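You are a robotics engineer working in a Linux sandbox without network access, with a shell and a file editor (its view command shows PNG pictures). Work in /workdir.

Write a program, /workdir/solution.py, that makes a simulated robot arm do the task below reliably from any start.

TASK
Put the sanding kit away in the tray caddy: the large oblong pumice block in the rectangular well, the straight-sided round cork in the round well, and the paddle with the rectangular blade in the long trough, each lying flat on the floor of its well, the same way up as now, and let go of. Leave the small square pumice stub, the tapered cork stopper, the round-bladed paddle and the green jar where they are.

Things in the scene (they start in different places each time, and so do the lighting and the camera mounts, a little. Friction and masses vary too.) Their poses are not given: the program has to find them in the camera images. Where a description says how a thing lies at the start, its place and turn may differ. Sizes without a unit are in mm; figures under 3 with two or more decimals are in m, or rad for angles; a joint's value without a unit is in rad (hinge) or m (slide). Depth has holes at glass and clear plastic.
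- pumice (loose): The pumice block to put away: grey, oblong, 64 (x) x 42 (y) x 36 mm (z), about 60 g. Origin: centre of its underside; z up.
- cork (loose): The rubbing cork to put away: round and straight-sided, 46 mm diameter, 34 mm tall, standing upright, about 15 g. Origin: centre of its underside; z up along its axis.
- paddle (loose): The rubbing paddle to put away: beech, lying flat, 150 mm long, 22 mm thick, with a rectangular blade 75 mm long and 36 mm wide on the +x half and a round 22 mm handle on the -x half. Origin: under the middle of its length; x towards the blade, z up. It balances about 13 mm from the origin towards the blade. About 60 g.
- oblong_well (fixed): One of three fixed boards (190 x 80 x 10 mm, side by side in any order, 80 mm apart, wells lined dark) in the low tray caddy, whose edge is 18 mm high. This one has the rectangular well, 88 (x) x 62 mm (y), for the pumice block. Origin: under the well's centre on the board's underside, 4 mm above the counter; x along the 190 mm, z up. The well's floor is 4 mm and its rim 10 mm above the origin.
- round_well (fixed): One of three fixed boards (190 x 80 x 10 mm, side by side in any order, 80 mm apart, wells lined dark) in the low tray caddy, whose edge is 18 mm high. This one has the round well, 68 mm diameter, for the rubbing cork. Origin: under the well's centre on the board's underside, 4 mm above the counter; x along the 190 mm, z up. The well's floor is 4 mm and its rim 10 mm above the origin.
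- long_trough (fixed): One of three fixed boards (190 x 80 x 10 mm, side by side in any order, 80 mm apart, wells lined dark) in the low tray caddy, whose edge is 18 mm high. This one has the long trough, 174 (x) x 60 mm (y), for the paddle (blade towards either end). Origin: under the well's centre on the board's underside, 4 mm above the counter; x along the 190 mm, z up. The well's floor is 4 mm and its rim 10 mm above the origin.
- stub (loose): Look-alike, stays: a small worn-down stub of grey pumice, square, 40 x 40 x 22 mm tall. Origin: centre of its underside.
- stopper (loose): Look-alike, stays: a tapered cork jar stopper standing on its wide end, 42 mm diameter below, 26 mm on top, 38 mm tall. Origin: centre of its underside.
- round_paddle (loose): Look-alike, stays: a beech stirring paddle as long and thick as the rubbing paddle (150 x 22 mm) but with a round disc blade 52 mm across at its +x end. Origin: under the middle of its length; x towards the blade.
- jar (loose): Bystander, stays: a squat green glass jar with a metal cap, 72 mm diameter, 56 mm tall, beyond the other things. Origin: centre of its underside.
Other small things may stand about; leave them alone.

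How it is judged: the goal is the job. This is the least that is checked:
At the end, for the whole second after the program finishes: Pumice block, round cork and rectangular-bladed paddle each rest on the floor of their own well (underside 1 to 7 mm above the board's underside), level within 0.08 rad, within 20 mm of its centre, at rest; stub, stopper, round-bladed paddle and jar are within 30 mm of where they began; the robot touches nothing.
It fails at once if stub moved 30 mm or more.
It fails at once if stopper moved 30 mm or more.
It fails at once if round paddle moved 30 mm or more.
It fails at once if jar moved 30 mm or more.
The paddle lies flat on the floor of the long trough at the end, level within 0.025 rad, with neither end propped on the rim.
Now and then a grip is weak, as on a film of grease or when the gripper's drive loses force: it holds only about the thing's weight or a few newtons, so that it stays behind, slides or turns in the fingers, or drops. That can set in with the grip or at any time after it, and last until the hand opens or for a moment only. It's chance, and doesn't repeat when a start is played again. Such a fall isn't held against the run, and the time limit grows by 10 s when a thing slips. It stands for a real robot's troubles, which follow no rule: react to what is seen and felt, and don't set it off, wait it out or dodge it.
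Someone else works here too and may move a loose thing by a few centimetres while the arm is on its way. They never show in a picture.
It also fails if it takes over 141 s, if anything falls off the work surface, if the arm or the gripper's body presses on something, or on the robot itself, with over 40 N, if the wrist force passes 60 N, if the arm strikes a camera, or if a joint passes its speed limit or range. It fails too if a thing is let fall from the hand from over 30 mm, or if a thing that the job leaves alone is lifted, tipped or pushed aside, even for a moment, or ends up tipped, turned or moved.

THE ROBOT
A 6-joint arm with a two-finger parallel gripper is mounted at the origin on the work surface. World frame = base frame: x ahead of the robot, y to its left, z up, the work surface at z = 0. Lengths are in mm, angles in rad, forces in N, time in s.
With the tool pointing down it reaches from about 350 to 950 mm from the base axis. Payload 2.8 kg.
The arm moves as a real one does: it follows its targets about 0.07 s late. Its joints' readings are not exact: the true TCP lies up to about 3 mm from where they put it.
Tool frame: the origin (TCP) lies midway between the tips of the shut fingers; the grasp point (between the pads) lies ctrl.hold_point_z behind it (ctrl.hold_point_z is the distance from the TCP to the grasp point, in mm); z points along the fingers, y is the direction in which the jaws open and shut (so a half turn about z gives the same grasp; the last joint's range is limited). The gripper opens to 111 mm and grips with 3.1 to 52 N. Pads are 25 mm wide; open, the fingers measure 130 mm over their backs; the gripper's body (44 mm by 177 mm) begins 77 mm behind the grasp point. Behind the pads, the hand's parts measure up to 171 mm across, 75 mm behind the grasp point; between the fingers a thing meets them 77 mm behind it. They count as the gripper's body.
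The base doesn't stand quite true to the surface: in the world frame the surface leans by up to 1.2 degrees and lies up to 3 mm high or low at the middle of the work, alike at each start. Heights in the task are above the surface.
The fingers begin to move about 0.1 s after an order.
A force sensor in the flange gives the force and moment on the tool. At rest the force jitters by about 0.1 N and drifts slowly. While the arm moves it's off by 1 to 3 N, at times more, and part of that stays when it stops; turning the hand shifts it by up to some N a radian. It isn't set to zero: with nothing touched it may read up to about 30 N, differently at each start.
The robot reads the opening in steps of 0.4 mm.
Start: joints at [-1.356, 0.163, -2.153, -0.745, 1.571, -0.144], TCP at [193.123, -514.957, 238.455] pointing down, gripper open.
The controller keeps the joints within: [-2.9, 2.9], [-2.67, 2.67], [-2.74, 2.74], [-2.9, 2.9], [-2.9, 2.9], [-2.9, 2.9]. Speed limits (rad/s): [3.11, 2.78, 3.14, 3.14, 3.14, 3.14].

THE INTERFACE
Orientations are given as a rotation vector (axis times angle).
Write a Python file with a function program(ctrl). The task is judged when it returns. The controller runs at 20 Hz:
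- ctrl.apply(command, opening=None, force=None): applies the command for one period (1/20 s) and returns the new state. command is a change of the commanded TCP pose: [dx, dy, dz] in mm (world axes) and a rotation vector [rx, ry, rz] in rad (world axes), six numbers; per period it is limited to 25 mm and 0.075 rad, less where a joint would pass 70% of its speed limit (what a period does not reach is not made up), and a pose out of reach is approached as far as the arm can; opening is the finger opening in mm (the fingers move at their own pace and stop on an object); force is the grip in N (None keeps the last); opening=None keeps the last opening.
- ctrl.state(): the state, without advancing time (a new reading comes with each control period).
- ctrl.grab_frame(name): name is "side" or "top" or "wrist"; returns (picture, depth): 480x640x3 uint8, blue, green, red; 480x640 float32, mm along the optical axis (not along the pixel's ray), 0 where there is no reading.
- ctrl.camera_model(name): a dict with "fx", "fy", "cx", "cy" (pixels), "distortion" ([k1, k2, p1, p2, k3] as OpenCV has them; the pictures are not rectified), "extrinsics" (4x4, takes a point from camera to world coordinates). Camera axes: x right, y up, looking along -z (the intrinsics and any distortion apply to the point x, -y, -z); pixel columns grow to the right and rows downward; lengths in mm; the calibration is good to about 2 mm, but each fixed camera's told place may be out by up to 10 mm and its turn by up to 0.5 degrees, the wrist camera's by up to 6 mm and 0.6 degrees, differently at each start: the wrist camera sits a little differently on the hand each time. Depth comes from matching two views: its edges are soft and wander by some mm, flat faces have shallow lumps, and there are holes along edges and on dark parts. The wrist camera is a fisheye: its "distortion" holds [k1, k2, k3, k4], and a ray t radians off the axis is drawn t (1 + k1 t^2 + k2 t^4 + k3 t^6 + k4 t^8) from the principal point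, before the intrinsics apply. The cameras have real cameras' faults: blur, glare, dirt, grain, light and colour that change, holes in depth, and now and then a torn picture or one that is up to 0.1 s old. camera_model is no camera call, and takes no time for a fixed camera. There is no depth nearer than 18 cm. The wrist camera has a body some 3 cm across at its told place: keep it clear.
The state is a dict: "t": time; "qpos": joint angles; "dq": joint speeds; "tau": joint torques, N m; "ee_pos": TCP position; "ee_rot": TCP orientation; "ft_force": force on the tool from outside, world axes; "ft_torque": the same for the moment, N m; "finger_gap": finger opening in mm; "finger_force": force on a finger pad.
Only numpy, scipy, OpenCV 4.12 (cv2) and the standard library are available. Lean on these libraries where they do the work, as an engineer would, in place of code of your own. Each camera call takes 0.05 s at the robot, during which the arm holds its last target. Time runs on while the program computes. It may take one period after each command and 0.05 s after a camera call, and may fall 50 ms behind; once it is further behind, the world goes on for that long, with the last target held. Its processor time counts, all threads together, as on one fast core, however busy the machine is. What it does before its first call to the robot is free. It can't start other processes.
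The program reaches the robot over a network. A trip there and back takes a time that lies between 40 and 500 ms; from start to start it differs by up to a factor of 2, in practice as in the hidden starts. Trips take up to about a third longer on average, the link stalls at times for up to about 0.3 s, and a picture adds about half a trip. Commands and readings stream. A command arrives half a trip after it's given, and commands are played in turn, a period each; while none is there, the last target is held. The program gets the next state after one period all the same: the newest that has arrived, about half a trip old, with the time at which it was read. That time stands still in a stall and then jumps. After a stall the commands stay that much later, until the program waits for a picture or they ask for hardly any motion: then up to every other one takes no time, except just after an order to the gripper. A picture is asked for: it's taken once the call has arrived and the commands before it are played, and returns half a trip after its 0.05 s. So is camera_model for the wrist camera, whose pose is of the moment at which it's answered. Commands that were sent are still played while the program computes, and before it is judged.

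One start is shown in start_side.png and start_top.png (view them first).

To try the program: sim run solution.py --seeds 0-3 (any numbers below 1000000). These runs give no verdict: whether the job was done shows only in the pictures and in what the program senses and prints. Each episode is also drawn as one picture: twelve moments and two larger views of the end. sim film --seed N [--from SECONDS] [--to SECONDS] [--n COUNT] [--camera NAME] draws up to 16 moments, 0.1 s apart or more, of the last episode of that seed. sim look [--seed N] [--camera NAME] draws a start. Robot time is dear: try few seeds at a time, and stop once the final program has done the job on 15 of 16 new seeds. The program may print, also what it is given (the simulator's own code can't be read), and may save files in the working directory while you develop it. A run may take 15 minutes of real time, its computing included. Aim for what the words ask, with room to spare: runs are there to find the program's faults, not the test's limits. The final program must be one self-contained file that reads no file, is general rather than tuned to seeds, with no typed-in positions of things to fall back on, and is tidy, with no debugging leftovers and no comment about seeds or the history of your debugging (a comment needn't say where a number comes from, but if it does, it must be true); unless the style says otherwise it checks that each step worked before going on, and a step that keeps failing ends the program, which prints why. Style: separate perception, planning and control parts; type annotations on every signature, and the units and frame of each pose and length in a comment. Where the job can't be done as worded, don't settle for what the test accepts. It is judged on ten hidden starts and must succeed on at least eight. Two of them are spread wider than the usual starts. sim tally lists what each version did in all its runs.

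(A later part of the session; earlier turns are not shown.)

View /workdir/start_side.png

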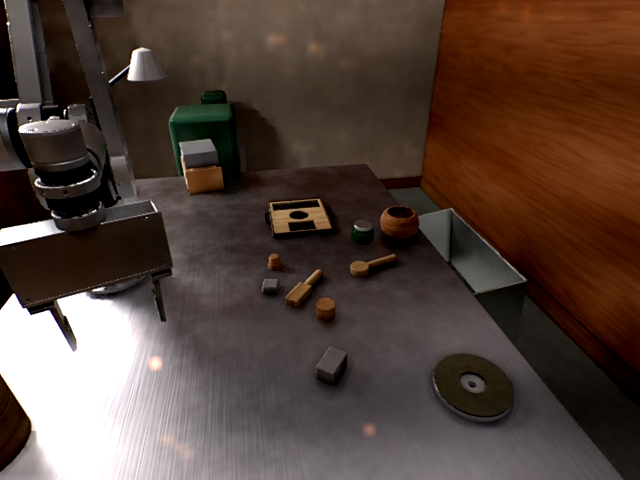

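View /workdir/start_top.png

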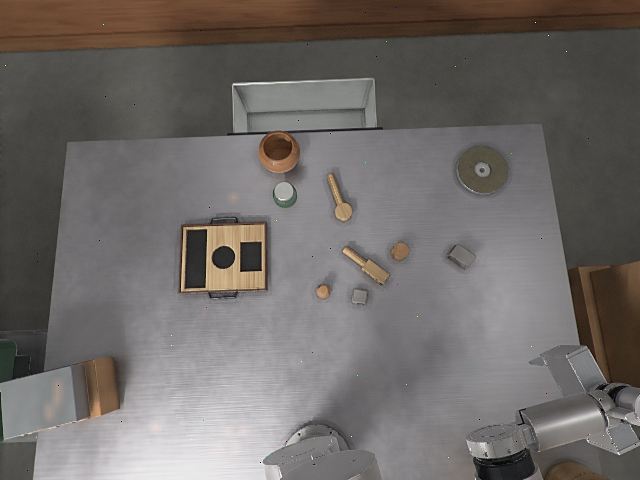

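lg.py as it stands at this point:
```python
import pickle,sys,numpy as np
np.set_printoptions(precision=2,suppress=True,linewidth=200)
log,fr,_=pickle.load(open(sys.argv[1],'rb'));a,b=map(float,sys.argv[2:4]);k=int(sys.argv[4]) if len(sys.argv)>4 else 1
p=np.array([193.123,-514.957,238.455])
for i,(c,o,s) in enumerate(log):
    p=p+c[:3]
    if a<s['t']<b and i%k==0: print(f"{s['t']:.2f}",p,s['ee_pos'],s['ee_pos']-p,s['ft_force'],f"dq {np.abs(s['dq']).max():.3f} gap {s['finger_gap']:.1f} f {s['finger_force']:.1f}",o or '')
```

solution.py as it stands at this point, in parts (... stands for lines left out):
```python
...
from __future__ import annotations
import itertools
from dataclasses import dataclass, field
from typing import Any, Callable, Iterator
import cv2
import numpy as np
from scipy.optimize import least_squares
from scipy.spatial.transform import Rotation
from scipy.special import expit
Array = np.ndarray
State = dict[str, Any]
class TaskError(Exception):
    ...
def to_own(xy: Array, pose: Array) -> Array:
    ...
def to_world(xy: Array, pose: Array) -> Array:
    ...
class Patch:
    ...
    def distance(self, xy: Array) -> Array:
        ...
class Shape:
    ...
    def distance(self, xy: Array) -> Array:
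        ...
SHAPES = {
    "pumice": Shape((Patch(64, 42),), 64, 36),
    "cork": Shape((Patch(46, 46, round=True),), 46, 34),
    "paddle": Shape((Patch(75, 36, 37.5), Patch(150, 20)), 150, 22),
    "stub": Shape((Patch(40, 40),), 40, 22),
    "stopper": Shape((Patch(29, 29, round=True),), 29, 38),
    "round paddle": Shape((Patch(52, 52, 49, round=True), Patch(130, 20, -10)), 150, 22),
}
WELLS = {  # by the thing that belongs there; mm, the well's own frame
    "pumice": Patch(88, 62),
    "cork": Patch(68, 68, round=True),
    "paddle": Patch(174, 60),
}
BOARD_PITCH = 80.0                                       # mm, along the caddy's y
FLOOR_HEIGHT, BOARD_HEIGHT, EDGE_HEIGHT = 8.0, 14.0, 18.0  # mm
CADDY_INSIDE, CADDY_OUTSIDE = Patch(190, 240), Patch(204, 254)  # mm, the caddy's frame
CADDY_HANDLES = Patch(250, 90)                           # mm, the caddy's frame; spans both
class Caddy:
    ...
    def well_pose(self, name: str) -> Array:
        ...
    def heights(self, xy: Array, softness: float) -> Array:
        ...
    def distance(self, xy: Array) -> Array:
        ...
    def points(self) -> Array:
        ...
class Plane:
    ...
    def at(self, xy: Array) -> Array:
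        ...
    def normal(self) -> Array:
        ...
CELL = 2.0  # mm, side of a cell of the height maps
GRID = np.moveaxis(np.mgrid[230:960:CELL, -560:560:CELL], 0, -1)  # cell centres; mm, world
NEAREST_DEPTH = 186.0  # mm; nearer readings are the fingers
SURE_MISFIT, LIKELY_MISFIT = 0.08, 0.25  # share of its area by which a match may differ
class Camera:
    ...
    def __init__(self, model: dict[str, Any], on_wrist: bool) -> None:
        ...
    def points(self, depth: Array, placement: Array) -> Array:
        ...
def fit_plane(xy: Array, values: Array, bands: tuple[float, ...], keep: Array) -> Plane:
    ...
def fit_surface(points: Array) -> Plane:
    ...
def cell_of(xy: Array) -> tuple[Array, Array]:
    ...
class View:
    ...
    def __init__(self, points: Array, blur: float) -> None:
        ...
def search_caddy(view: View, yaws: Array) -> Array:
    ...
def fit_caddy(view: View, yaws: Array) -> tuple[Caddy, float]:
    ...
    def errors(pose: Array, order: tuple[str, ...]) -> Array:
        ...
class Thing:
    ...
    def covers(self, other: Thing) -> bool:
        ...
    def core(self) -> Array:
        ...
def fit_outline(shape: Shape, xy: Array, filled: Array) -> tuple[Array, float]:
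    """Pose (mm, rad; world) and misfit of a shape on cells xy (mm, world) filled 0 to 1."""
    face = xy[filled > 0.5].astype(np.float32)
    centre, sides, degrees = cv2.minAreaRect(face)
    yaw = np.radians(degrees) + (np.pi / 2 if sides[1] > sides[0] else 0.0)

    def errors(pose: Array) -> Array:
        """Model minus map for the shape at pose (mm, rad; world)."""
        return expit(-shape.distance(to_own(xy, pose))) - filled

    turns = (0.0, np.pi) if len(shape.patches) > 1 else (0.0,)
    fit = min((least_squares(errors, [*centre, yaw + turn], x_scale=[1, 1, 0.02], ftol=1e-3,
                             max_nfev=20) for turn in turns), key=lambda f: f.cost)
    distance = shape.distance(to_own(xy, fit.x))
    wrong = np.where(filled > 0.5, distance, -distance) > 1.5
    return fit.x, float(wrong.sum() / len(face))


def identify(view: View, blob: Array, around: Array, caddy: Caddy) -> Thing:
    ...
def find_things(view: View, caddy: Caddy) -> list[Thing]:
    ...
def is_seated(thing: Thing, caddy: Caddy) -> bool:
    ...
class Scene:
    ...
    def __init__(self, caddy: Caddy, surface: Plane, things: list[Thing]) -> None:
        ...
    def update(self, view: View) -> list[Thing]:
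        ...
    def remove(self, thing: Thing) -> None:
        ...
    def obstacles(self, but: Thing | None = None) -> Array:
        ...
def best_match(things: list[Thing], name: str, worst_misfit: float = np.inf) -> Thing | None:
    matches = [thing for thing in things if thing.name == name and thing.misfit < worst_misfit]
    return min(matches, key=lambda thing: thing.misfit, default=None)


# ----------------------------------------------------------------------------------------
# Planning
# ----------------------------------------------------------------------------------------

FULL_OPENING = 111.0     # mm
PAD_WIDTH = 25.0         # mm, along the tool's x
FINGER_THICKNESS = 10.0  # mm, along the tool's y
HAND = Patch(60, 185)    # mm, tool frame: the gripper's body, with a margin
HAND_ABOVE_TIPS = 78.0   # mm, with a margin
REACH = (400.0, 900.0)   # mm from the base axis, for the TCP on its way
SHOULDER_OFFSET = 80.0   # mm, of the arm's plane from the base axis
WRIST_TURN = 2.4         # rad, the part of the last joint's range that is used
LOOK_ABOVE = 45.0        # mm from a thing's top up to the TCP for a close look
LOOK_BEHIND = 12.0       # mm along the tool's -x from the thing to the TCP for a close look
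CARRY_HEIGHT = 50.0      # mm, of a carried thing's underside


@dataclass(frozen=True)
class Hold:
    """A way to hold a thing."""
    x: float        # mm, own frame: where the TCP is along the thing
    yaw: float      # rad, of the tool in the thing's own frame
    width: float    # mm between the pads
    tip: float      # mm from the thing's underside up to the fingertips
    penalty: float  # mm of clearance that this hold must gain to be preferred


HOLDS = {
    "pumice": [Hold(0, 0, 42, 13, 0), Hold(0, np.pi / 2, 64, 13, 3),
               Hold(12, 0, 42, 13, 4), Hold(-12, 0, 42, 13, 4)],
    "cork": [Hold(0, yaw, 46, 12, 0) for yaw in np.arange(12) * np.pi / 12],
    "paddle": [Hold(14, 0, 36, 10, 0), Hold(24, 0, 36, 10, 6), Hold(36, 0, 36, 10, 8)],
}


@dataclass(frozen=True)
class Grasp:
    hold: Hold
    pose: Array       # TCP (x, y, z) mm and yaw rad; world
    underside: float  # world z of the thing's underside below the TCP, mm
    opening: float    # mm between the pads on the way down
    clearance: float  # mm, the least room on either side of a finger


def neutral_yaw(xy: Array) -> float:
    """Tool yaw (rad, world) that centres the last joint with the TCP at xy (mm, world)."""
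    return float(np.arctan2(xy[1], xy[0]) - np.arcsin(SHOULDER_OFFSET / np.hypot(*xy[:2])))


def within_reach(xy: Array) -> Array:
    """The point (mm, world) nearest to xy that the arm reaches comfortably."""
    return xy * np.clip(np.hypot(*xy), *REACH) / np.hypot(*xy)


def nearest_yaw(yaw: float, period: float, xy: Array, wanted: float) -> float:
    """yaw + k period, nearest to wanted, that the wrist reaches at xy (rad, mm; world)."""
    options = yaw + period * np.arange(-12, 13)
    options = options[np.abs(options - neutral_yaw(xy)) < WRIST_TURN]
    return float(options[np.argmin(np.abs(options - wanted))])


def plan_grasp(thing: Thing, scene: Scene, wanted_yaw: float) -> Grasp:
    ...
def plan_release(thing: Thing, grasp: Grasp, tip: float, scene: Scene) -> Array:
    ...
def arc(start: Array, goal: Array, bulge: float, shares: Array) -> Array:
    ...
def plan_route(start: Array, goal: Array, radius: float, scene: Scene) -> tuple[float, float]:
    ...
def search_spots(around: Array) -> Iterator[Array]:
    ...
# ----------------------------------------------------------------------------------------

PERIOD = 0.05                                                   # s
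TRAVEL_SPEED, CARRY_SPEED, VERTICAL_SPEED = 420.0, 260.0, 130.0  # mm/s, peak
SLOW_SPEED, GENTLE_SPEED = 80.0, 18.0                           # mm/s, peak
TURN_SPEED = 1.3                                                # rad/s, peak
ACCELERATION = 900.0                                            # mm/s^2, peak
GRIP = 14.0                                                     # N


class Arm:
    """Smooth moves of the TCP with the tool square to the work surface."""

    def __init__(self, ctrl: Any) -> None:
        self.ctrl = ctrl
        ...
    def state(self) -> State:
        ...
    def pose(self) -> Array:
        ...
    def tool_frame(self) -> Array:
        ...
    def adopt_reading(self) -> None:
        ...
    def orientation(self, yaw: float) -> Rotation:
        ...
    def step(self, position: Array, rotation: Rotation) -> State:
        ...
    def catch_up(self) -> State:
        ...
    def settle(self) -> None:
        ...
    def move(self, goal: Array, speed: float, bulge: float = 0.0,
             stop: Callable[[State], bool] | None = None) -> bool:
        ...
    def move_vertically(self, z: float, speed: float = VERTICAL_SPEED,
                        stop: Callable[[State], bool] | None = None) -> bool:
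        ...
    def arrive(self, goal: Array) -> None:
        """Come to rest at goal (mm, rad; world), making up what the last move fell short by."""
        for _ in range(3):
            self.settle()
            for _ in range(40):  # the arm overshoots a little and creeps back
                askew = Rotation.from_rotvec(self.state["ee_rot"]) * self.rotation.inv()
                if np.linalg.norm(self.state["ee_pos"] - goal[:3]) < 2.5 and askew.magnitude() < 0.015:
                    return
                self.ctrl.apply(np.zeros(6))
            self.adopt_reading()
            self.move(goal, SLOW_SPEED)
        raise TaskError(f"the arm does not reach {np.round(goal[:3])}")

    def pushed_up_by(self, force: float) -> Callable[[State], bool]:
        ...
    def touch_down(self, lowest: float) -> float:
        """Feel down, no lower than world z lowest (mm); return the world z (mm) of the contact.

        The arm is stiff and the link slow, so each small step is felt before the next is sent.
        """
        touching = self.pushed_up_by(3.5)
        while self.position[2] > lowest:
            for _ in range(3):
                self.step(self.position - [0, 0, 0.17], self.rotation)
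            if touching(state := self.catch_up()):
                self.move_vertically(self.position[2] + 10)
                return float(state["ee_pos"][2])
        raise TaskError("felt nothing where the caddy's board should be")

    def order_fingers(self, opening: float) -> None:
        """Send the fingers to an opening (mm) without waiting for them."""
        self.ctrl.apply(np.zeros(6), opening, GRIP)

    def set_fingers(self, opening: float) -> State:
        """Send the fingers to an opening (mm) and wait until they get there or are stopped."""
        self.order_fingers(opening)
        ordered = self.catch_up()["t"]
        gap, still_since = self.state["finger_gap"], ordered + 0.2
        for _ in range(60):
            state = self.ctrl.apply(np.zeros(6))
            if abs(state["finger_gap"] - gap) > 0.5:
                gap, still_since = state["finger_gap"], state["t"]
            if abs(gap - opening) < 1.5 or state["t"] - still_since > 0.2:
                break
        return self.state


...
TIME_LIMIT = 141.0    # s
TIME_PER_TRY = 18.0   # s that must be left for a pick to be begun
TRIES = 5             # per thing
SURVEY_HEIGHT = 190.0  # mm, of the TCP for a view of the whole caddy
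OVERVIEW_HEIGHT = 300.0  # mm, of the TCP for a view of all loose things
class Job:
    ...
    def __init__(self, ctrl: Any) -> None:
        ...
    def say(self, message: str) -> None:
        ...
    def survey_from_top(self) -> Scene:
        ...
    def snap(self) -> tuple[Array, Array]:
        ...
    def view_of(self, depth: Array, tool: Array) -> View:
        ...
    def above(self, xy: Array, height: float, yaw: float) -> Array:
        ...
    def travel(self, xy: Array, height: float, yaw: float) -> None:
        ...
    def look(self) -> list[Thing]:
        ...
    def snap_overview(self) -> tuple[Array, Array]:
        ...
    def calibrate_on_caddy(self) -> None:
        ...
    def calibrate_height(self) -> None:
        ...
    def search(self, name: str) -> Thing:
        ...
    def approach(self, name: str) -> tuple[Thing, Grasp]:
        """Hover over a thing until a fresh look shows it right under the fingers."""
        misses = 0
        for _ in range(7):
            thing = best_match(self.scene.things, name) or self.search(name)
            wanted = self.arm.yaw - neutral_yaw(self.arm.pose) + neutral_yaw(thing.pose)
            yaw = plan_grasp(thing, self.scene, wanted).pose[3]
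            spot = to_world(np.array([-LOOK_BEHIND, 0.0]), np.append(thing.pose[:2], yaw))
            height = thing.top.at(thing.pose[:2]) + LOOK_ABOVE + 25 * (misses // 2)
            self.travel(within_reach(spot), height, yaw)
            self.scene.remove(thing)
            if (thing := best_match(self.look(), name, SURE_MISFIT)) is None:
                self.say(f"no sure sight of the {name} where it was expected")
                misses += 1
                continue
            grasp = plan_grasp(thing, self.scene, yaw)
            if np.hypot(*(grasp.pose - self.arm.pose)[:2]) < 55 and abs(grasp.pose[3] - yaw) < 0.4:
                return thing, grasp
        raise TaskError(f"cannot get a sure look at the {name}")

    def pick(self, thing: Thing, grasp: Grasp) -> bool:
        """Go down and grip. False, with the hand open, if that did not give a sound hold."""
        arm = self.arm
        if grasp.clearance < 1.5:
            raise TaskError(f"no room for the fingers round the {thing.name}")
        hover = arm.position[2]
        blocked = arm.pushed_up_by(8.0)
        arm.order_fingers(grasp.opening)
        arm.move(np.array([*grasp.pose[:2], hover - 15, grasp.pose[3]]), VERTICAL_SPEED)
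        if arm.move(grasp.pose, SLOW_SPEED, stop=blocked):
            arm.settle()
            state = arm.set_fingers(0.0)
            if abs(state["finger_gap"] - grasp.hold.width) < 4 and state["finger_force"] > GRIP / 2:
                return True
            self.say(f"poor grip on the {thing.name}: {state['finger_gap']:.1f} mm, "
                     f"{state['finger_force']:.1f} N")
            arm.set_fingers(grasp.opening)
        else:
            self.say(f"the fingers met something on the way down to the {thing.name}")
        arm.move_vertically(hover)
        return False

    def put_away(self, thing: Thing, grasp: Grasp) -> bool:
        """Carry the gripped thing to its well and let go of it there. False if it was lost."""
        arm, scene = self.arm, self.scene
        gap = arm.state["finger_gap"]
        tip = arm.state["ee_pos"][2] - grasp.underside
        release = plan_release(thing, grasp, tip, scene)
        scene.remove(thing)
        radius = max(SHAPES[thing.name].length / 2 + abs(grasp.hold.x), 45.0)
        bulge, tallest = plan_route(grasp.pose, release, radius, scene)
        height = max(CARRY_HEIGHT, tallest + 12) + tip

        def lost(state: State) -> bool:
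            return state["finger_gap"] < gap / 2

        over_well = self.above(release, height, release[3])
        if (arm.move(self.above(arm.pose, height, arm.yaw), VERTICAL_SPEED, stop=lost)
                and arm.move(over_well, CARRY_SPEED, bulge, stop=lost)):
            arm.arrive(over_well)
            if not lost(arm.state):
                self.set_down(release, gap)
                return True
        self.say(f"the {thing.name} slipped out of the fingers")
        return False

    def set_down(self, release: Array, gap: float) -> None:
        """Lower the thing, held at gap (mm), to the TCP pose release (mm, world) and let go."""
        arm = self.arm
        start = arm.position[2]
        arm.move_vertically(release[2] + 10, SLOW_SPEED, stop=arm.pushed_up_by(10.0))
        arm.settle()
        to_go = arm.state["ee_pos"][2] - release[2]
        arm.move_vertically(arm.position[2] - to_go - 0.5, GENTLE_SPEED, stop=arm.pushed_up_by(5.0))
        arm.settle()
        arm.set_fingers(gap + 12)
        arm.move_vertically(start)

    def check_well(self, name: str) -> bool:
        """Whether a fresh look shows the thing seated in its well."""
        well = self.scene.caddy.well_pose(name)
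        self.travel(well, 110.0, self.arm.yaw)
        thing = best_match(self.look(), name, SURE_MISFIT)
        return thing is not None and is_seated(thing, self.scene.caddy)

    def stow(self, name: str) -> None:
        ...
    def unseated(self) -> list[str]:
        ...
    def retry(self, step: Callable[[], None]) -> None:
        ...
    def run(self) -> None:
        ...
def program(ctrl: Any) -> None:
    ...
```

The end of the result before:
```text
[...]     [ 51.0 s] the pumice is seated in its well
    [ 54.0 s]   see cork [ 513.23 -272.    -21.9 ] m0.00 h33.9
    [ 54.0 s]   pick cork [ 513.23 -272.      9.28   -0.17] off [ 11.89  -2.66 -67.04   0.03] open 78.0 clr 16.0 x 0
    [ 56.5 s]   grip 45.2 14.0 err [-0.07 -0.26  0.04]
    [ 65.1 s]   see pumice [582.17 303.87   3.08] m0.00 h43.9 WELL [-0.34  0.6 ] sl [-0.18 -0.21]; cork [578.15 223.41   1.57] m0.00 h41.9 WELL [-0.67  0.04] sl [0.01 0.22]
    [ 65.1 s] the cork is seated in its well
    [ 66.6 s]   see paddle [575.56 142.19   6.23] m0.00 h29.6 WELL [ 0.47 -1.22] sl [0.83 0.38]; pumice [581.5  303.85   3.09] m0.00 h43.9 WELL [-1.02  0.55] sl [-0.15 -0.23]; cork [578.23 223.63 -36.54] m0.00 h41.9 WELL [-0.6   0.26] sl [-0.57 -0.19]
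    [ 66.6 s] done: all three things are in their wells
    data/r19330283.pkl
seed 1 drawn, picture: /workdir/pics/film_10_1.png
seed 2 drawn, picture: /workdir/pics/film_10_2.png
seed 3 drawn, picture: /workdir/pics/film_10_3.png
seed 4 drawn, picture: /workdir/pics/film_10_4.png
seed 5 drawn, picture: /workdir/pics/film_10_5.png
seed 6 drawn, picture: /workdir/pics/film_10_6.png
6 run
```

```bash
cd /workdir; python3 lg.py data/r19294357.pkl 39.9 41.3; python3 lg.py data/r19288697.pkl 21.5 23.4;  python3 lg.py data/r19288697.pkl 35.5 38.3 2
cat > fz.py <<'E'
import pickle,sys,numpy as np
for f in sys.argv[1:]:
    log=pickle.load(open(f,'rb'))[0]
    t=np.array([s['t'] for _,_,s in log]);F=np.array([s['ft_force'][2] for _,_,s in log]);F-=np.median(F)
    out=[];
    for i in np.argsort(-F):
        if F[i]<4:break
        if all(abs(t[i]-a)>2 for a,_ in out): out.append((round(float(t[i]),1),round(float(F[i]),1)))
    print(f,sorted(out))
E
python3 fz.py data/r192*.pkl data/r193*.pkl
```

```text
39.92 [ 403.07 -358.17    8.39] [ 402.91 -357.69    7.69] [-0.16  0.48 -0.7 ] [ -1.09  -2.65 -17.98] dq 0.021 gap 74.1 f 0.0 
39.97 [ 403.07 -358.17    8.39] [ 402.99 -357.79    7.75] [-0.07  0.38 -0.64] [ -1.41  -2.83 -17.38] dq 0.006 gap 74.1 f 0.0 
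40.02 [ 403.07 -358.17    8.39] [ 403.03 -357.84    7.79] [-0.04  0.34 -0.6 ] [ -1.19  -2.63 -16.95] dq 0.001 gap 74.1 f 0.0 
40.27 [ 403.07 -358.17    8.39] [ 403.02 -357.83    7.79] [-0.05  0.34 -0.6 ] [ -1.07  -2.95 -17.29] dq 0.001 gap 72.6 f 0.0 
40.33 [ 403.07 -358.17    8.39] [ 403.03 -357.84    7.79] [-0.04  0.34 -0.6 ] [ -1.19  -2.81 -17.34] dq 0.002 gap 66.5 f 0.0 
40.38 [ 403.07 -358.17    8.39] [ 403.03 -357.84    7.79] [-0.04  0.33 -0.6 ] [ -0.94  -2.36 -17.13] dq 0.002 gap 61.6 f 0.0 
40.41 [ 403.07 -358.17    8.39] [ 403.03 -357.83    7.79] [-0.04  0.34 -0.6 ] [ -1.36  -2.69 -17.2 ] dq 0.002 gap 57.8 f 0.0 
40.49 [ 403.07 -358.17    8.39] [ 403.03 -357.83    7.79] [-0.04  0.35 -0.6 ] [ -1.2   -2.92 -17.32] dq 0.002 gap 47.5 f 0.0 
40.54 [ 403.07 -358.17    8.39] [ 403.02 -357.83    7.78] [-0.05  0.34 -0.61] [ -2.17  -2.51 -17.18] dq 0.006 gap 41.8 f 14.3 
40.59 [ 403.07 -358.17    8.39] [ 403.02 -357.84    7.79] [-0.04  0.34 -0.59] [ -1.12  -2.66 -17.83] dq 0.002 gap 41.8 f 14.0 
40.63 [ 403.07 -358.17    8.39] [ 403.02 -357.84    7.79] [-0.05  0.34 -0.6 ] [ -1.15  -3.18 -17.71] dq 0.002 gap 41.8 f 14.0 
40.69 [ 403.07 -358.17    8.39] [ 403.03 -357.83    7.79] [-0.04  0.34 -0.6 ] [ -1.11  -2.84 -17.54] dq 0.002 gap 41.8 f 14.0 
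40.74 [ 403.07 -358.17    8.39] [ 403.02 -357.84    7.79] [-0.05  0.34 -0.6 ] [ -1.34  -2.73 -17.4 ] dq 0.001 gap 41.8 f 6.0 
40.78 [ 403.07 -358.17    8.39] [ 403.02 -357.82    7.78] [-0.05  0.35 -0.61] [ -0.87  -2.7  -17.24] dq 0.001 gap 41.8 f 4.7 74.0
41.02 [ 403.07 -358.17    8.39] [ 403.02 -357.84    7.79] [-0.04  0.34 -0.6 ] [ -1.2   -2.55 -17.58] dq 0.001 gap 41.8 f 4.5 
41.07 [ 403.07 -358.17    8.39] [ 403.03 -357.83    7.79] [-0.04  0.34 -0.6 ] [ -1.15  -2.91 -17.42] dq 0.001 gap 44.1 f 0.0 
41.14 [ 403.07 -358.17    8.39] [ 403.03 -357.83    7.79] [-0.04  0.34 -0.6 ] [ -1.27  -2.82 -17.2 ] dq 0.002 gap 51.3 f 0.0 
41.19 [ 403.07 -358.17    8.39] [ 403.02 -357.84    7.79] [-0.04  0.34 -0.6 ] [ -1.3   -2.94 -17.1 ] dq 0.001 gap 57.4 f 0.0 
41.24 [ 403.07 -358.17    8.39] [ 403.02 -357.83    7.79] [-0.04  0.34 -0.6 ] [ -1.04  -2.53 -17.14] dq 0.002 gap 63.5 f 0.0 
41.29 [ 403.07 -358.17    8.39] [ 403.02 -357.83    7.79] [-0.04  0.34 -0.6 ] [ -1.33  -2.78 -17.25] dq 0.002 gap 69.2 f 0.0 
21.73 [533.03 177.66  14.49] [533.08 177.96  14.8 ] [0.06 0.3  0.31] [ 2.66 -7.11 -4.75] dq 0.008 gap 0.4 f 0.0 
21.80 [533.03 177.66  14.32] [532.99 177.94  14.6 ] [-0.04  0.28  0.28] [ 3.04 -6.63 -4.74] dq 0.003 gap 0.4 f 0.0 
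21.84 [533.03 177.66  14.15] [532.97 177.94  14.57] [-0.05  0.29  0.42] [ 2.75 -6.49 -4.97] dq 0.003 gap 0.4 f 0.0 
22.08 [533.03 177.66  13.98] [532.85 177.91  14.28] [-0.18  0.26  0.3 ] [ 3.02 -6.47 -5.14] dq 0.024 gap 0.4 f 0.0 
22.13 [533.03 177.66  13.81] [532.96 177.94  14.23] [-0.07  0.28  0.42] [ 3.28 -6.34 -5.  ] dq 0.010 gap 0.4 f 0.0 
22.15 [533.03 177.66  13.64] [532.95 177.93  14.19] [-0.07  0.27  0.55] [ 3.02 -6.59 -4.6 ] dq 0.009 gap 0.4 f 0.0 
22.40 [533.03 177.66  13.47] [532.73 177.9   13.66] [-0.3   0.24  0.19] [-2.21 -7.55  0.5 ] dq 0.022 gap 0.4 f 2.7 
22.46 [533.03 177.66  13.3 ] [532.85 177.92  13.67] [-0.18  0.26  0.37] [-0.01 -7.54  0.04] dq 0.006 gap 0.4 f 2.5 
22.51 [533.03 177.66  13.13] [532.85 177.93  13.66] [-0.18  0.27  0.53] [-1.67 -7.49  1.2 ] dq 0.002 gap 0.4 f 3.1 
22.72 [533.03 177.66  14.09] [532.87 177.92  13.63] [-0.16  0.26 -0.46] [-8.89 -9.23  8.38] dq 0.017 gap 0.4 f 6.8 
22.80 [533.03 177.66  16.59] [532.9  177.93  13.6 ] [-0.13  0.27 -2.99] [-16.54 -10.82  17.63] dq 0.001 gap 0.4 f 11.5 
22.84 [533.03 177.66  19.68] [532.89 177.93  13.6 ] [-0.13  0.28 -6.08] [-16.32 -10.86  17.89] dq 0.001 gap 0.4 f 11.4 
22.90 [533.03 177.66  22.18] [532.9  177.93  13.61] [-0.13  0.28 -8.57] [-16.27 -10.89  17.73] dq 0.002 gap 0.4 f 11.4 
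22.95 [533.03 177.66  23.13] [532.9  177.93  13.59] [-0.13  0.27 -9.54] [-16.24 -10.81  17.78] dq 0.002 gap 0.4 f 11.4 
23.07 [533.03 177.66  23.79] [533.32 178.01  15.34] [ 0.29  0.35 -8.46] [ 3.16 -5.94 -5.64] dq 0.156 gap 0.4 f 0.0 
23.11 [533.03 177.66  25.76] [533.39 178.01  17.06] [ 0.36  0.36 -8.69] [ 2.68 -6.6  -6.28] dq 0.160 gap 0.4 f 0.0 
23.15 [533.03 177.66  28.93] [534.02 178.13  19.55] [ 0.99  0.47 -9.38] [ 2.55 -6.81 -5.61] dq 0.151 gap 0.4 f 0.0 
23.19 [533.03 177.66  33.19] [534.95 178.3   22.07] [  1.92   0.64 -11.12] [ 3.42 -6.63 -5.23] dq 0.110 gap 0.4 f 0.0 
23.24 [533.03 177.66  38.33] [535.71 178.44  24.02] [  2.68   0.79 -14.3 ] [ 3.06 -6.9  -4.98] dq 0.056 gap 0.4 f 0.0 
23.34 [533.03 177.66  44.13] [535.41 178.39  24.73] [  2.38   0.73 -19.4 ] [ 2.33 -6.81 -5.79] dq 0.102 gap 0.4 f 0.0 
23.39 [533.03 177.66  50.34] [534.65 178.24  25.37] [  1.63   0.59 -24.97] [ 3.06 -6.76 -6.14] dq 0.160 gap 0.4 f 0.0 
35.54 [442.99 242.64  26.67] [441.8  242.38  25.59] [-1.19 -0.26 -1.08] [ 2.91 -6.91 -5.47] dq 0.007 gap 35.7 f 14.0 
35.64 [442.99 242.64  26.08] [442.11 242.5   25.73] [-0.89 -0.14 -0.36] [ 2.87 -6.84 -5.27] dq 0.002 gap 35.7 f 14.0 
35.74 [442.99 242.64  24.99] [442.27 242.55  25.79] [-0.72 -0.09  0.8 ] [ 2.66 -6.77 -5.62] dq 0.002 gap 35.7 f 14.0 
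35.85 [442.99 242.64  23.52] [442.44 242.61  25.85] [-0.55 -0.03  2.33] [ 2.83 -6.51 -5.63] dq 0.003 gap 35.7 f 14.0 
35.94 [442.99 242.64  21.85] [443.3  242.92  26.63] [0.3  0.28 4.78] [ 2.65 -6.61 -5.01] dq 0.034 gap 35.7 f 14.0 
36.00 [442.99 242.64  20.18] [443.83 243.11  26.91] [0.84 0.47 6.73] [ 2.67 -6.91 -5.28] dq 0.041 gap 35.7 f 14.0 
36.12 [442.99 242.64  18.71] [443.84 243.11  25.19] [0.85 0.47 6.48] [ 2.3  -6.84 -5.36] dq 0.076 gap 35.7 f 14.0 
36.24 [442.99 242.64  17.62] [443.13 242.85  21.79] [0.14 0.22 4.17] [ 2.77 -6.53 -5.34] dq 0.079 gap 35.7 f 14.0 
36.35 [442.99 242.64  17.04] [442.82 242.74  19.44] [-0.18  0.11  2.4 ] [ 3.12 -6.85 -5.27] dq 0.058 gap 35.7 f 14.0 
36.65 [442.99 242.64  16.97] [442.81 242.75  16.81] [-0.18  0.11 -0.16] [ 3.24 -6.6  -5.55] dq 0.005 gap 35.7 f 14.0 
36.92 [442.99 242.64  16.97] [442.85 242.76  16.83] [-0.14  0.12 -0.13] [ 3.43 -7.04 -5.42] dq 0.001 gap 35.7 f 14.0 
36.99 [442.99 242.64  16.97] [442.87 242.76  16.84] [-0.12  0.12 -0.13] [ 3.13 -6.84 -4.91] dq 0.002 gap 39.9 f 0.0 
37.15 [442.99 242.64  17.57] [442.87 242.77  16.84] [-0.13  0.13 -0.73] [ 3.38 -6.87 -4.81] dq 0.003 gap 47.9 f 0.0 
37.25 [442.99 242.64  22.24] [442.86 242.76  16.84] [-0.13  0.12 -5.41] [ 3.18 -6.69 -4.65] dq 0.001 gap 47.9 f 0.0 
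37.35 [442.99 242.64  30.88] [442.86 242.76  16.83] [ -0.13   0.12 -14.05] [ 3.26 -7.06 -4.61] dq 0.001 gap 48.3 f 0.0 
37.44 [442.99 242.64  42.17] [443.12 242.85  17.35] [  0.13   0.22 -24.82] [ 2.84 -6.71 -5.29] dq 0.059 gap 48.3 f 0.0 
37.53 [442.99 242.64  54.39] [443.52 243.    20.65] [  0.53   0.36 -33.74] [ 2.97 -6.8  -5.91] dq 0.254 gap 48.3 f 0.0 
37.62 [442.99 242.64  65.68] [445.2  243.61  29.33] [  2.21   0.97 -36.35] [ 3.64 -6.19 -5.56] dq 0.403 gap 48.3 f 0.0 
37.74 [442.99 242.64  74.32] [446.87 244.2   45.04] [  3.88   1.57 -29.28] [ 3.07 -6.8  -6.19] dq 0.469 gap 48.3 f 0.0 
37.83 [442.99 242.64  79.  ] [447.42 244.4   57.4 ] [  4.43   1.76 -21.59] [ 2.98 -7.1  -4.95] dq 0.453 gap 48.3 f 0.0 
37.95 [442.99 242.64  79.6 ] [448.04 244.63  71.41] [ 5.05  1.99 -8.18] [ 2.29 -6.45 -5.02] dq 0.361 gap 48.3 f 0.0 111.0
38.02 [444.6  242.94  83.07] [448.26 244.71  78.23] [ 3.66  1.76 -4.84] [ 2.62 -7.02 -4.99] dq 0.261 gap 48.3 f 0.0 
38.15 [448.68 243.7   91.88] [446.46 244.06  82.65] [-2.21  0.36 -9.23] [ 3.25 -6.19 -4.89] dq 0.062 gap 48.3 f 0.0 
38.24 [453.32 244.53 101.89] [444.8  243.46  81.43] [ -8.52  -1.07 -20.46] [ 3.82 -6.66 -5.21] dq 0.107 gap 49.4 f 0.0 
data/r19278354.pkl [(23.6, 23.8)]
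data/r19288475.pkl [(18.6, 22.8)]
data/r19288697.pkl [(22.8, 23.0)]
data/r19294357.pkl [(21.9, 13.1)]
data/r19324443.pkl [(21.3, 8.7), (51.6, 27.5), (64.7, 18.2)]
data/r19330283.pkl [(23.8, 11.7)]
```

```bash
cd /workdir; python3 - <<'E'
exec(open('ed.py').read())
rep("""    return fit.x, float(wrong.sum() / len(face))""","""    yaw = (fit.x[2] + np.pi) % (2 * np.pi) - np.pi
    return np.append(fit.x[:2], yaw), float(wrong.sum() / len(face))""")
rep("""LOOK_ABOVE = 45.0        # mm from a thing's top up to the TCP for a close look
""","""LOOK_ABOVE = {"pumice": 45.0, "cork": 45.0, "paddle": 70.0}  # mm, top to TCP for a close look
""")
rep("""            spot = to_world(np.array([-LOOK_BEHIND, 0.0]), np.append(thing.pose[:2], yaw))
            height = thing.top.at(thing.pose[:2]) + LOOK_ABOVE + 25 * (misses // 2)
            self.travel(within_reach(spot), height, yaw)
""","""            height = thing.top.at(thing.pose[:2]) + LOOK_ABOVE[name] + 20 * min(misses, 3)
            self.travel(look_spot(thing.pose, yaw), height, yaw)
""")
rep("""def nearest_yaw(""","""def look_spot(xy: Array, yaw: float) -> Array:
    \"\"\"TCP xy (mm) from which a hand at yaw (rad) has a thing at xy (mm) in full view; world.\"\"\"
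    return within_reach(to_world(np.array([-LOOK_BEHIND, 0.0]), np.append(xy[:2], yaw)))


def nearest_yaw(""")
rep("self.travel(well, 110.0, self.arm.yaw)","""height = FLOOR_HEIGHT + SHAPES[name].tall + LOOK_ABOVE[name] + 15
        self.travel(look_spot(well, self.arm.yaw), height, self.arm.yaw)""")
rep("""            for _ in range(3):
                self.step(self.position - [0, 0, 0.17], self.rotation)
""","""            for down in (0.5, 0.0, 0.0):  # mm; the two rests let the arm follow
                self.step(self.position - [0, 0, down], self.rotation)
""")
rep("pushed_up_by(3.5)","pushed_up_by(3.0)")
rep("""GRIP = 14.0                                                     # N
""","""GRIP, LIGHT_GRIP = 14.0, 7.0                                    # N
""")
rep("""    def set_fingers(""","""    def ease_grip(self) -> None:
        \"\"\"Grip so lightly that a thing pressed on the floor slides before the force grows.\"\"\"
        self.ctrl.apply(np.zeros(6), None, LIGHT_GRIP)

    def set_fingers(""")
rep("""        arm.move_vertically(release[2] + 10, SLOW_SPEED, stop=arm.pushed_up_by(10.0))
        arm.settle()
""","""        arm.move_vertically(release[2] + 10, SLOW_SPEED, stop=arm.pushed_up_by(10.0))
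        arm.ease_grip()
        arm.settle()
""")
rep("""        to_go = arm.state["ee_pos"][2] - release[2]
        arm.move_vertically(arm.position[2] - to_go - 0.5, GENTLE_SPEED,""","""        arm.move_vertically(release[2] - 0.5, GENTLE_SPEED,""")
rep("np.array([*grasp.pose[:2], hover - 15, grasp.pose[3]])","np.array([*grasp.pose[:2], hover, grasp.pose[3]])")
rep("arm.move(grasp.pose, SLOW_SPEED, stop","arm.move(grasp.pose, grasp.speed(), stop")
rep("""        arm.move_vertically(hover)
""","""        arm.move_vertically(hover, grasp.speed())
""")
rep("arm.move(self.above(arm.pose, height, arm.yaw), VERTICAL_SPEED, stop=lost)","arm.move(self.above(arm.pose, height, arm.yaw), grasp.speed(), stop=lost)")
rep("""either side of a finger

""","""either side of a finger

    def speed(self) -> float:
        \"\"\"Peak speed (mm/s) down to it and back up: the faster, the more the arm strays.\"\"\"
        return float(np.clip(10 * self.clearance, 30.0, 100.0))

""")
save()
E
cat > inj.py <<'E'

_pr=plan_release; _n={}
def plan_release(thing,grasp,tip,scene):
    r=_pr(thing,grasp,tip,scene); _n[thing.name]=_n.get(thing.name,0)+1
    if _n[thing.name]==1:
        w=scene.caddy.pose[2]; d={'paddle':(24,0),'pumice':(0,17),'cork':(30,0)}[thing.name]
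        r[:2]+=to_world(np.array(d,float),np.array([0,0,w])); r[2]+=7 if thing.name!='paddle' else 11
        print('INJECT',thing.name)
    return r
E
cat dbg.py inj.py > dbg2.py; sim run dbg2.py --seeds 3,7 | cut -c1-260
```

```text
seed 3: ran (100.84 s, 1.72 s of it while the program computed)
  peaks (forces smoothed over 0.04 s; joint_speed as a share of its limit): {'wrist_N': 35.77, 'joint_speed': 0.6}; upsets: ['pumice was moved 25 mm at 3.5 s']
  printed:
    [ 10.4 s] caddy at [414.98 119.67   0.03], wells ('paddle', 'pumice', 'cork'), camera shifted by [0.6 0.5] mm, fit 0.77 0.78
    [ 23.2 s] board felt -3.5 mm from where it was seen
    [ 26.1 s]   see paddle [ 609.75 -171.63   -0.94] m0.00 h21.6
    [ 26.1 s]   pick paddle [ 618.06 -182.91    9.84   -0.94] off [ 15.68 -22.84 -80.45  -0.01] open 68.0 clr 16.0 x 14
    [ 28.9 s]   grip 35.7 14.0 err [-0.2  -0.84  0.18]
    INJECT paddle
    [ 36.2 s]   see paddle [439.92  40.63   0.04] m0.00 h34.5 WELL [22.25  0.16] sl [7.66 0.37]; stub [ 426.26 -169.53    1.21] m0.01 h21.9; stopper [424.16 -61.51  -0.88] m0.00 h37.9; pumice [ 500.83 -193.5     0.08] m0.09 h35.7
    [ 37.7 s]   see paddle [440.87  40.38   0.04] m0.00 h34.5 WELL [23.2  -0.13] sl [7.6  0.39]; stub [ 426.88 -168.97    1.22] m0.01 h21.9; pumice [ 501.33 -193.37    0.07] m0.10 h35.3
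    [ 37.7 s]   pick paddle [454.86  40.89  20.97   0.04] off [ 26.94   0.72 -80.38  -0.  ] open 68.0 clr 16.0 x 14
    [ 40.5 s]   grip 35.7 14.0 err [-0.36 -0.28 -0.07]
    [ 46.7 s]   see paddle [417.2   39.33   0.04] m0.00 h29.5 WELL [-0.5  -0.38] sl [0.66 0.66]; stub [ 426.52 -168.93    1.21] m0.01 h21.9; stopper [424.06 -61.42   2.3 ] m0.00 h37.9; pumice [ 500.71 -193.17    0.07] m0.08 h35.8
    [ 46.7 s] the paddle is seated in its well
    [ 48.7 s]   see pumice [ 497.84 -189.35    0.06] m0.00 h35.9; round paddle [549.08 -68.39  -2.87] m0.02 h21.5
    [ 48.7 s]   pick pumice [ 497.84 -189.35   10.44    0.06] off [ -0.49  21.18 -67.2   -0.02] open 74.0 clr 16.0 x 0
    [ 51.3 s]   grip 41.8 14.0 err [0.23 0.44 0.27]
    INJECT pumice
    [ 60.1 s]   see pumice [414.55 131.39   0.04] m0.00 h47.1 WELL [-0.04 11.72] sl [-0.79 17.31]; stopper [424.16 -62.57  -2.81] m0.00 h37.9
    [ 61.7 s]   see pumice [415.42 131.41  -3.1 ] m0.00 h47.1 WELL [ 0.84 11.72] sl [-0.85 17.51]; stopper [425.14 -62.29   2.64] m0.00 h37.9
    [ 61.7 s]   pick pumice [415.42 131.41  21.1    0.04] off [ 12.87   0.51 -67.88   0.  ] open 74.0 clr 16.0 x 0
    [ 64.3 s]   grip 44.8 13.5 err [-0.32 -0.38  0.02]
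    [ 70.2 s]   see pumice [415.12 121.14  -3.1 ] m0.00 h43.9 WELL [0.19 1.47] sl [-0.1  0. ]; stopper [424.24 -62.51   3.12] m0.01 h37.9
    [ 70.2 s] the pumice is seated in its well
    [ 73.4 s]   see cork [ 525.6  -484.91    2.82] m0.00 h33.9
    [ 73.4 s]   pick cork [ 525.6  -484.91    9.01   -0.85] off [  5.75  -7.37 -65.64   0.12] open 78.0 clr 16.0 x 0
    [ 76.0 s]   grip 45.2 14.0 err [-0.24 -0.68  0.18]
    INJECT cork
    [ 87.2 s]   see cork [442.82 200.48  -1.15] m0.00 h47.9 WELL [30.55 -0.18] sl [0.73 0.12]
    [ 88.3 s]   see cork [442.07 200.58   0.18] m0.00 h47.9 WELL [29.8  -0.05] sl [ 0.26 -0.21]
    [ 88.3 s]   pick cork [442.07 200.58  23.66   1.75] off [ -2.67  11.95 -67.12   0.02] open 78.0 clr 16.0 x 0
    [ 90.9 s]   grip 45.2 14.0 err [-0.66 -0.17 -0.33]
    [ 97.7 s]   see cork [411.57 199.63   0.79] m0.00 h41.9 WELL [-0.71  0.03] sl [-0.18 -0.38]
    [ 97.7 s] the cork is seated in its well
    [ 99.4 s]   see paddle [417.83  38.16   0.03] m0.01 h29.5 WELL [ 0.09 -1.56] sl [0.7  2.35]; pumice [415.62 120.1   -3.1 ] m0.00 h43.9 WELL [0.65 0.41] sl [ 0.27 -0.5 ]; cork [411.21 202.06  -0.74] m0.00 h41.9 WELL [-0.99  2.47] sl [-0.55 -0.45]
    [ 99.4 s] done: all three things are in their wells
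    data/r19610549.pkl
seed 7: ran (112.78 s, 1.89 s of it while the program computed)
  peaks (forces smoothed over 0.04 s; joint_speed as a share of its limit): {'wrist_N': 32.09, 'joint_speed': 0.63}
  printed:
    [ 10.8 s] caddy at [484.43 222.62  -0.11], wells ('paddle', 'pumice', 'cork'), camera shifted by [-2.2  0.4] mm, fit 0.79 0.80
    [ 22.5 s] board felt -2.2 mm from where it was seen
    [ 26.7 s]   see paddle [ 518.07 -408.96   -0.63] m0.00 h21.6
    [ 26.7 s]   pick paddle [ 529.35 -417.25    7.3    -0.63] off [ 19.01 -15.01 -80.94   0.01] open 68.0 clr 16.0 x 14
    [ 29.6 s]   grip 36.1 14.0 err [-0.05 -0.3   0.17]
    INJECT paddle
    [ 40.0 s]   see paddle [498.99 140.66  -0.1 ] m0.00 h34.5 WELL [23.11  0.03] sl [ 7.54 -1.17]; stub [485.98 -64.6    1.62] m0.00 h21.8
    [ 41.3 s]   see paddle [498.7  140.57  -0.11] m0.00 h34.5 WELL [22.83 -0.09] sl [ 7.5  -0.98]; stub [486.3  -64.95   1.62] m0.01 h21.8
    [ 41.3 s]   pick paddle [512.62 139.1   22.67  -0.11] off [ 25.57  -2.81 -80.64  -0.  ] open 68.0 clr 16.0 x 14
    [ 44.5 s]   grip 35.7 14.0 err [-0.1  -0.72  0.11]
    [ 50.4 s]   see paddle [476.08 143.11  -0.1 ] m0.00 h29.6 WELL [0.07 0.05] sl [ 0.68 -0.3 ]; stub [486.02 -64.36   1.64] m0.00 h21.9
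    [ 50.4 s] the paddle is seated in its well
    [ 52.7 s]   see stopper [ 416.84 -420.79    2.85] m0.00 h37.9; pumice [ 495.88 -260.16    2.32] m0.00 h35.8
    [ 52.7 s]   pick pumice [ 495.88 -260.16   10.14   -0.82] off [  8.83  -8.54 -67.64   0.  ] open 74.0 clr 16.0 x 0
    [ 55.2 s]   grip 41.8 14.0 err [-0.22 -0.36 -0.05]
    INJECT pumice
    [ 64.2 s]   see pumice [485.12 234.98   3.06] m0.00 h47.3 WELL [-0.62 12.36] sl [ 1.72 17.29]
    [ 65.6 s]   see pumice [485.75 234.74   3.04] m0.00 h47.1 WELL [ 0.03 12.18] sl [ 1.9  17.67]
    [ 65.6 s]   pick pumice [485.75 234.74  23.2   -0.11] off [ 12.58  -1.23 -68.08  -0.02] open 74.0 clr 16.0 x 0
    [ 68.1 s]   grip 44.8 13.6 err [-0.22 -0.56 -0.03]
    [ 73.7 s]   see pumice [484.7  223.81   3.04] m0.00 h43.9 WELL [0.14 1.21] sl [-0.03  0.27]
    [ 73.7 s] the pumice is seated in its well
    [ 75.3 s]   see paddle [476.82 142.1   -0.1 ] m0.00 h29.6 WELL [ 0.91 -0.88] sl [0.52 0.1 ]; pumice [484.64 223.05   3.04] m0.00 h43.9 WELL [0.16 0.45] sl [-0.2  -0.32]; stub [487.2  -64.19   1.64] m0.02 h21.8
    [ 76.8 s]   see paddle [477.01 142.17  -0.1 ] m0.01 h29.5 WELL [ 1.09 -0.79] sl [0.75 1.22]; pumice [485.04 223.88   3.05] m0.00 h43.9 WELL [0.47 1.32] sl [ 0.23 -0.1 ]; stub [487.06 -64.28   1.62] m0.01 h21.8
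    [ 78.9 s]   see 
    [ 81.0 s]   see stub [484.8  -62.57   1.61] m0.01 h21.9
    [ 83.1 s]   see 
    [ 85.1 s]   see cork [ 333.23 -353.63   -2.04] m0.00 h33.9; stopper [ 416.72 -418.88   -0.27] m0.01 h37.9; round paddle [ 623.82 -105.9    -2.85] m0.03 h21.5
    [ 86.9 s]   see cork [ 334.61 -350.25    2.36] m0.00 h33.9; stopper [ 416.77 -418.12    2.79] m0.00 h37.1
    [ 86.9 s]   pick cork [ 334.61 -350.25    6.48   -1.05] off [  7.9   -6.69 -66.26  -0.05] open 78.0 clr 16.0 x 0
    [ 89.5 s]   grip 45.2 14.0 err [-0.12  0.02 -0.17]
    INJECT cork
    [ 99.5 s]   see cork [523.18 299.04   2.38] m0.00 h47.9 WELL [30.48  0.07] sl [ 0.61 -0.37]
    [100.8 s]   see cork [522.07 298.44   2.46] m0.00 h47.9 WELL [29.44 -0.64] sl [0.78 0.05]
    [100.8 s]   pick cork [522.07 298.44  25.79   1.41] off [  1.7   11.07 -67.2    0.07] open 78.0 clr 16.0 x 0
    [103.3 s]   grip 45.2 14.0 err [-0.21 -0.54 -0.07]
    [109.7 s]   see cork [492.53 302.4    2.74] m0.00 h41.9 WELL [-0.35  0.18] sl [0.07 0.6 ]
    [109.7 s] the cork is seated in its well
    [111.3 s]   see paddle [476.9  142.02  -0.11] m0.01 h29.5 WELL [ 1.   -0.95] sl [1.09 0.61]; pumice [484.34 222.54   3.04] m0.00 h43.8 WELL [-0.09 -0.09] sl [-0.16  0.23]; cork [491.77 305.39  -0.18] m0.00 h41.9 WELL [-1.42  3.08] sl [ 0.52 -0.49]
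    [111.3 s] done: all three things are in their wells
    data/r19622829.pkl
seed 3 drawn, picture: /workdir/pics/film_12_3.png
seed 7 drawn, picture: /workdir/pics/film_12_7.png
2 run
```

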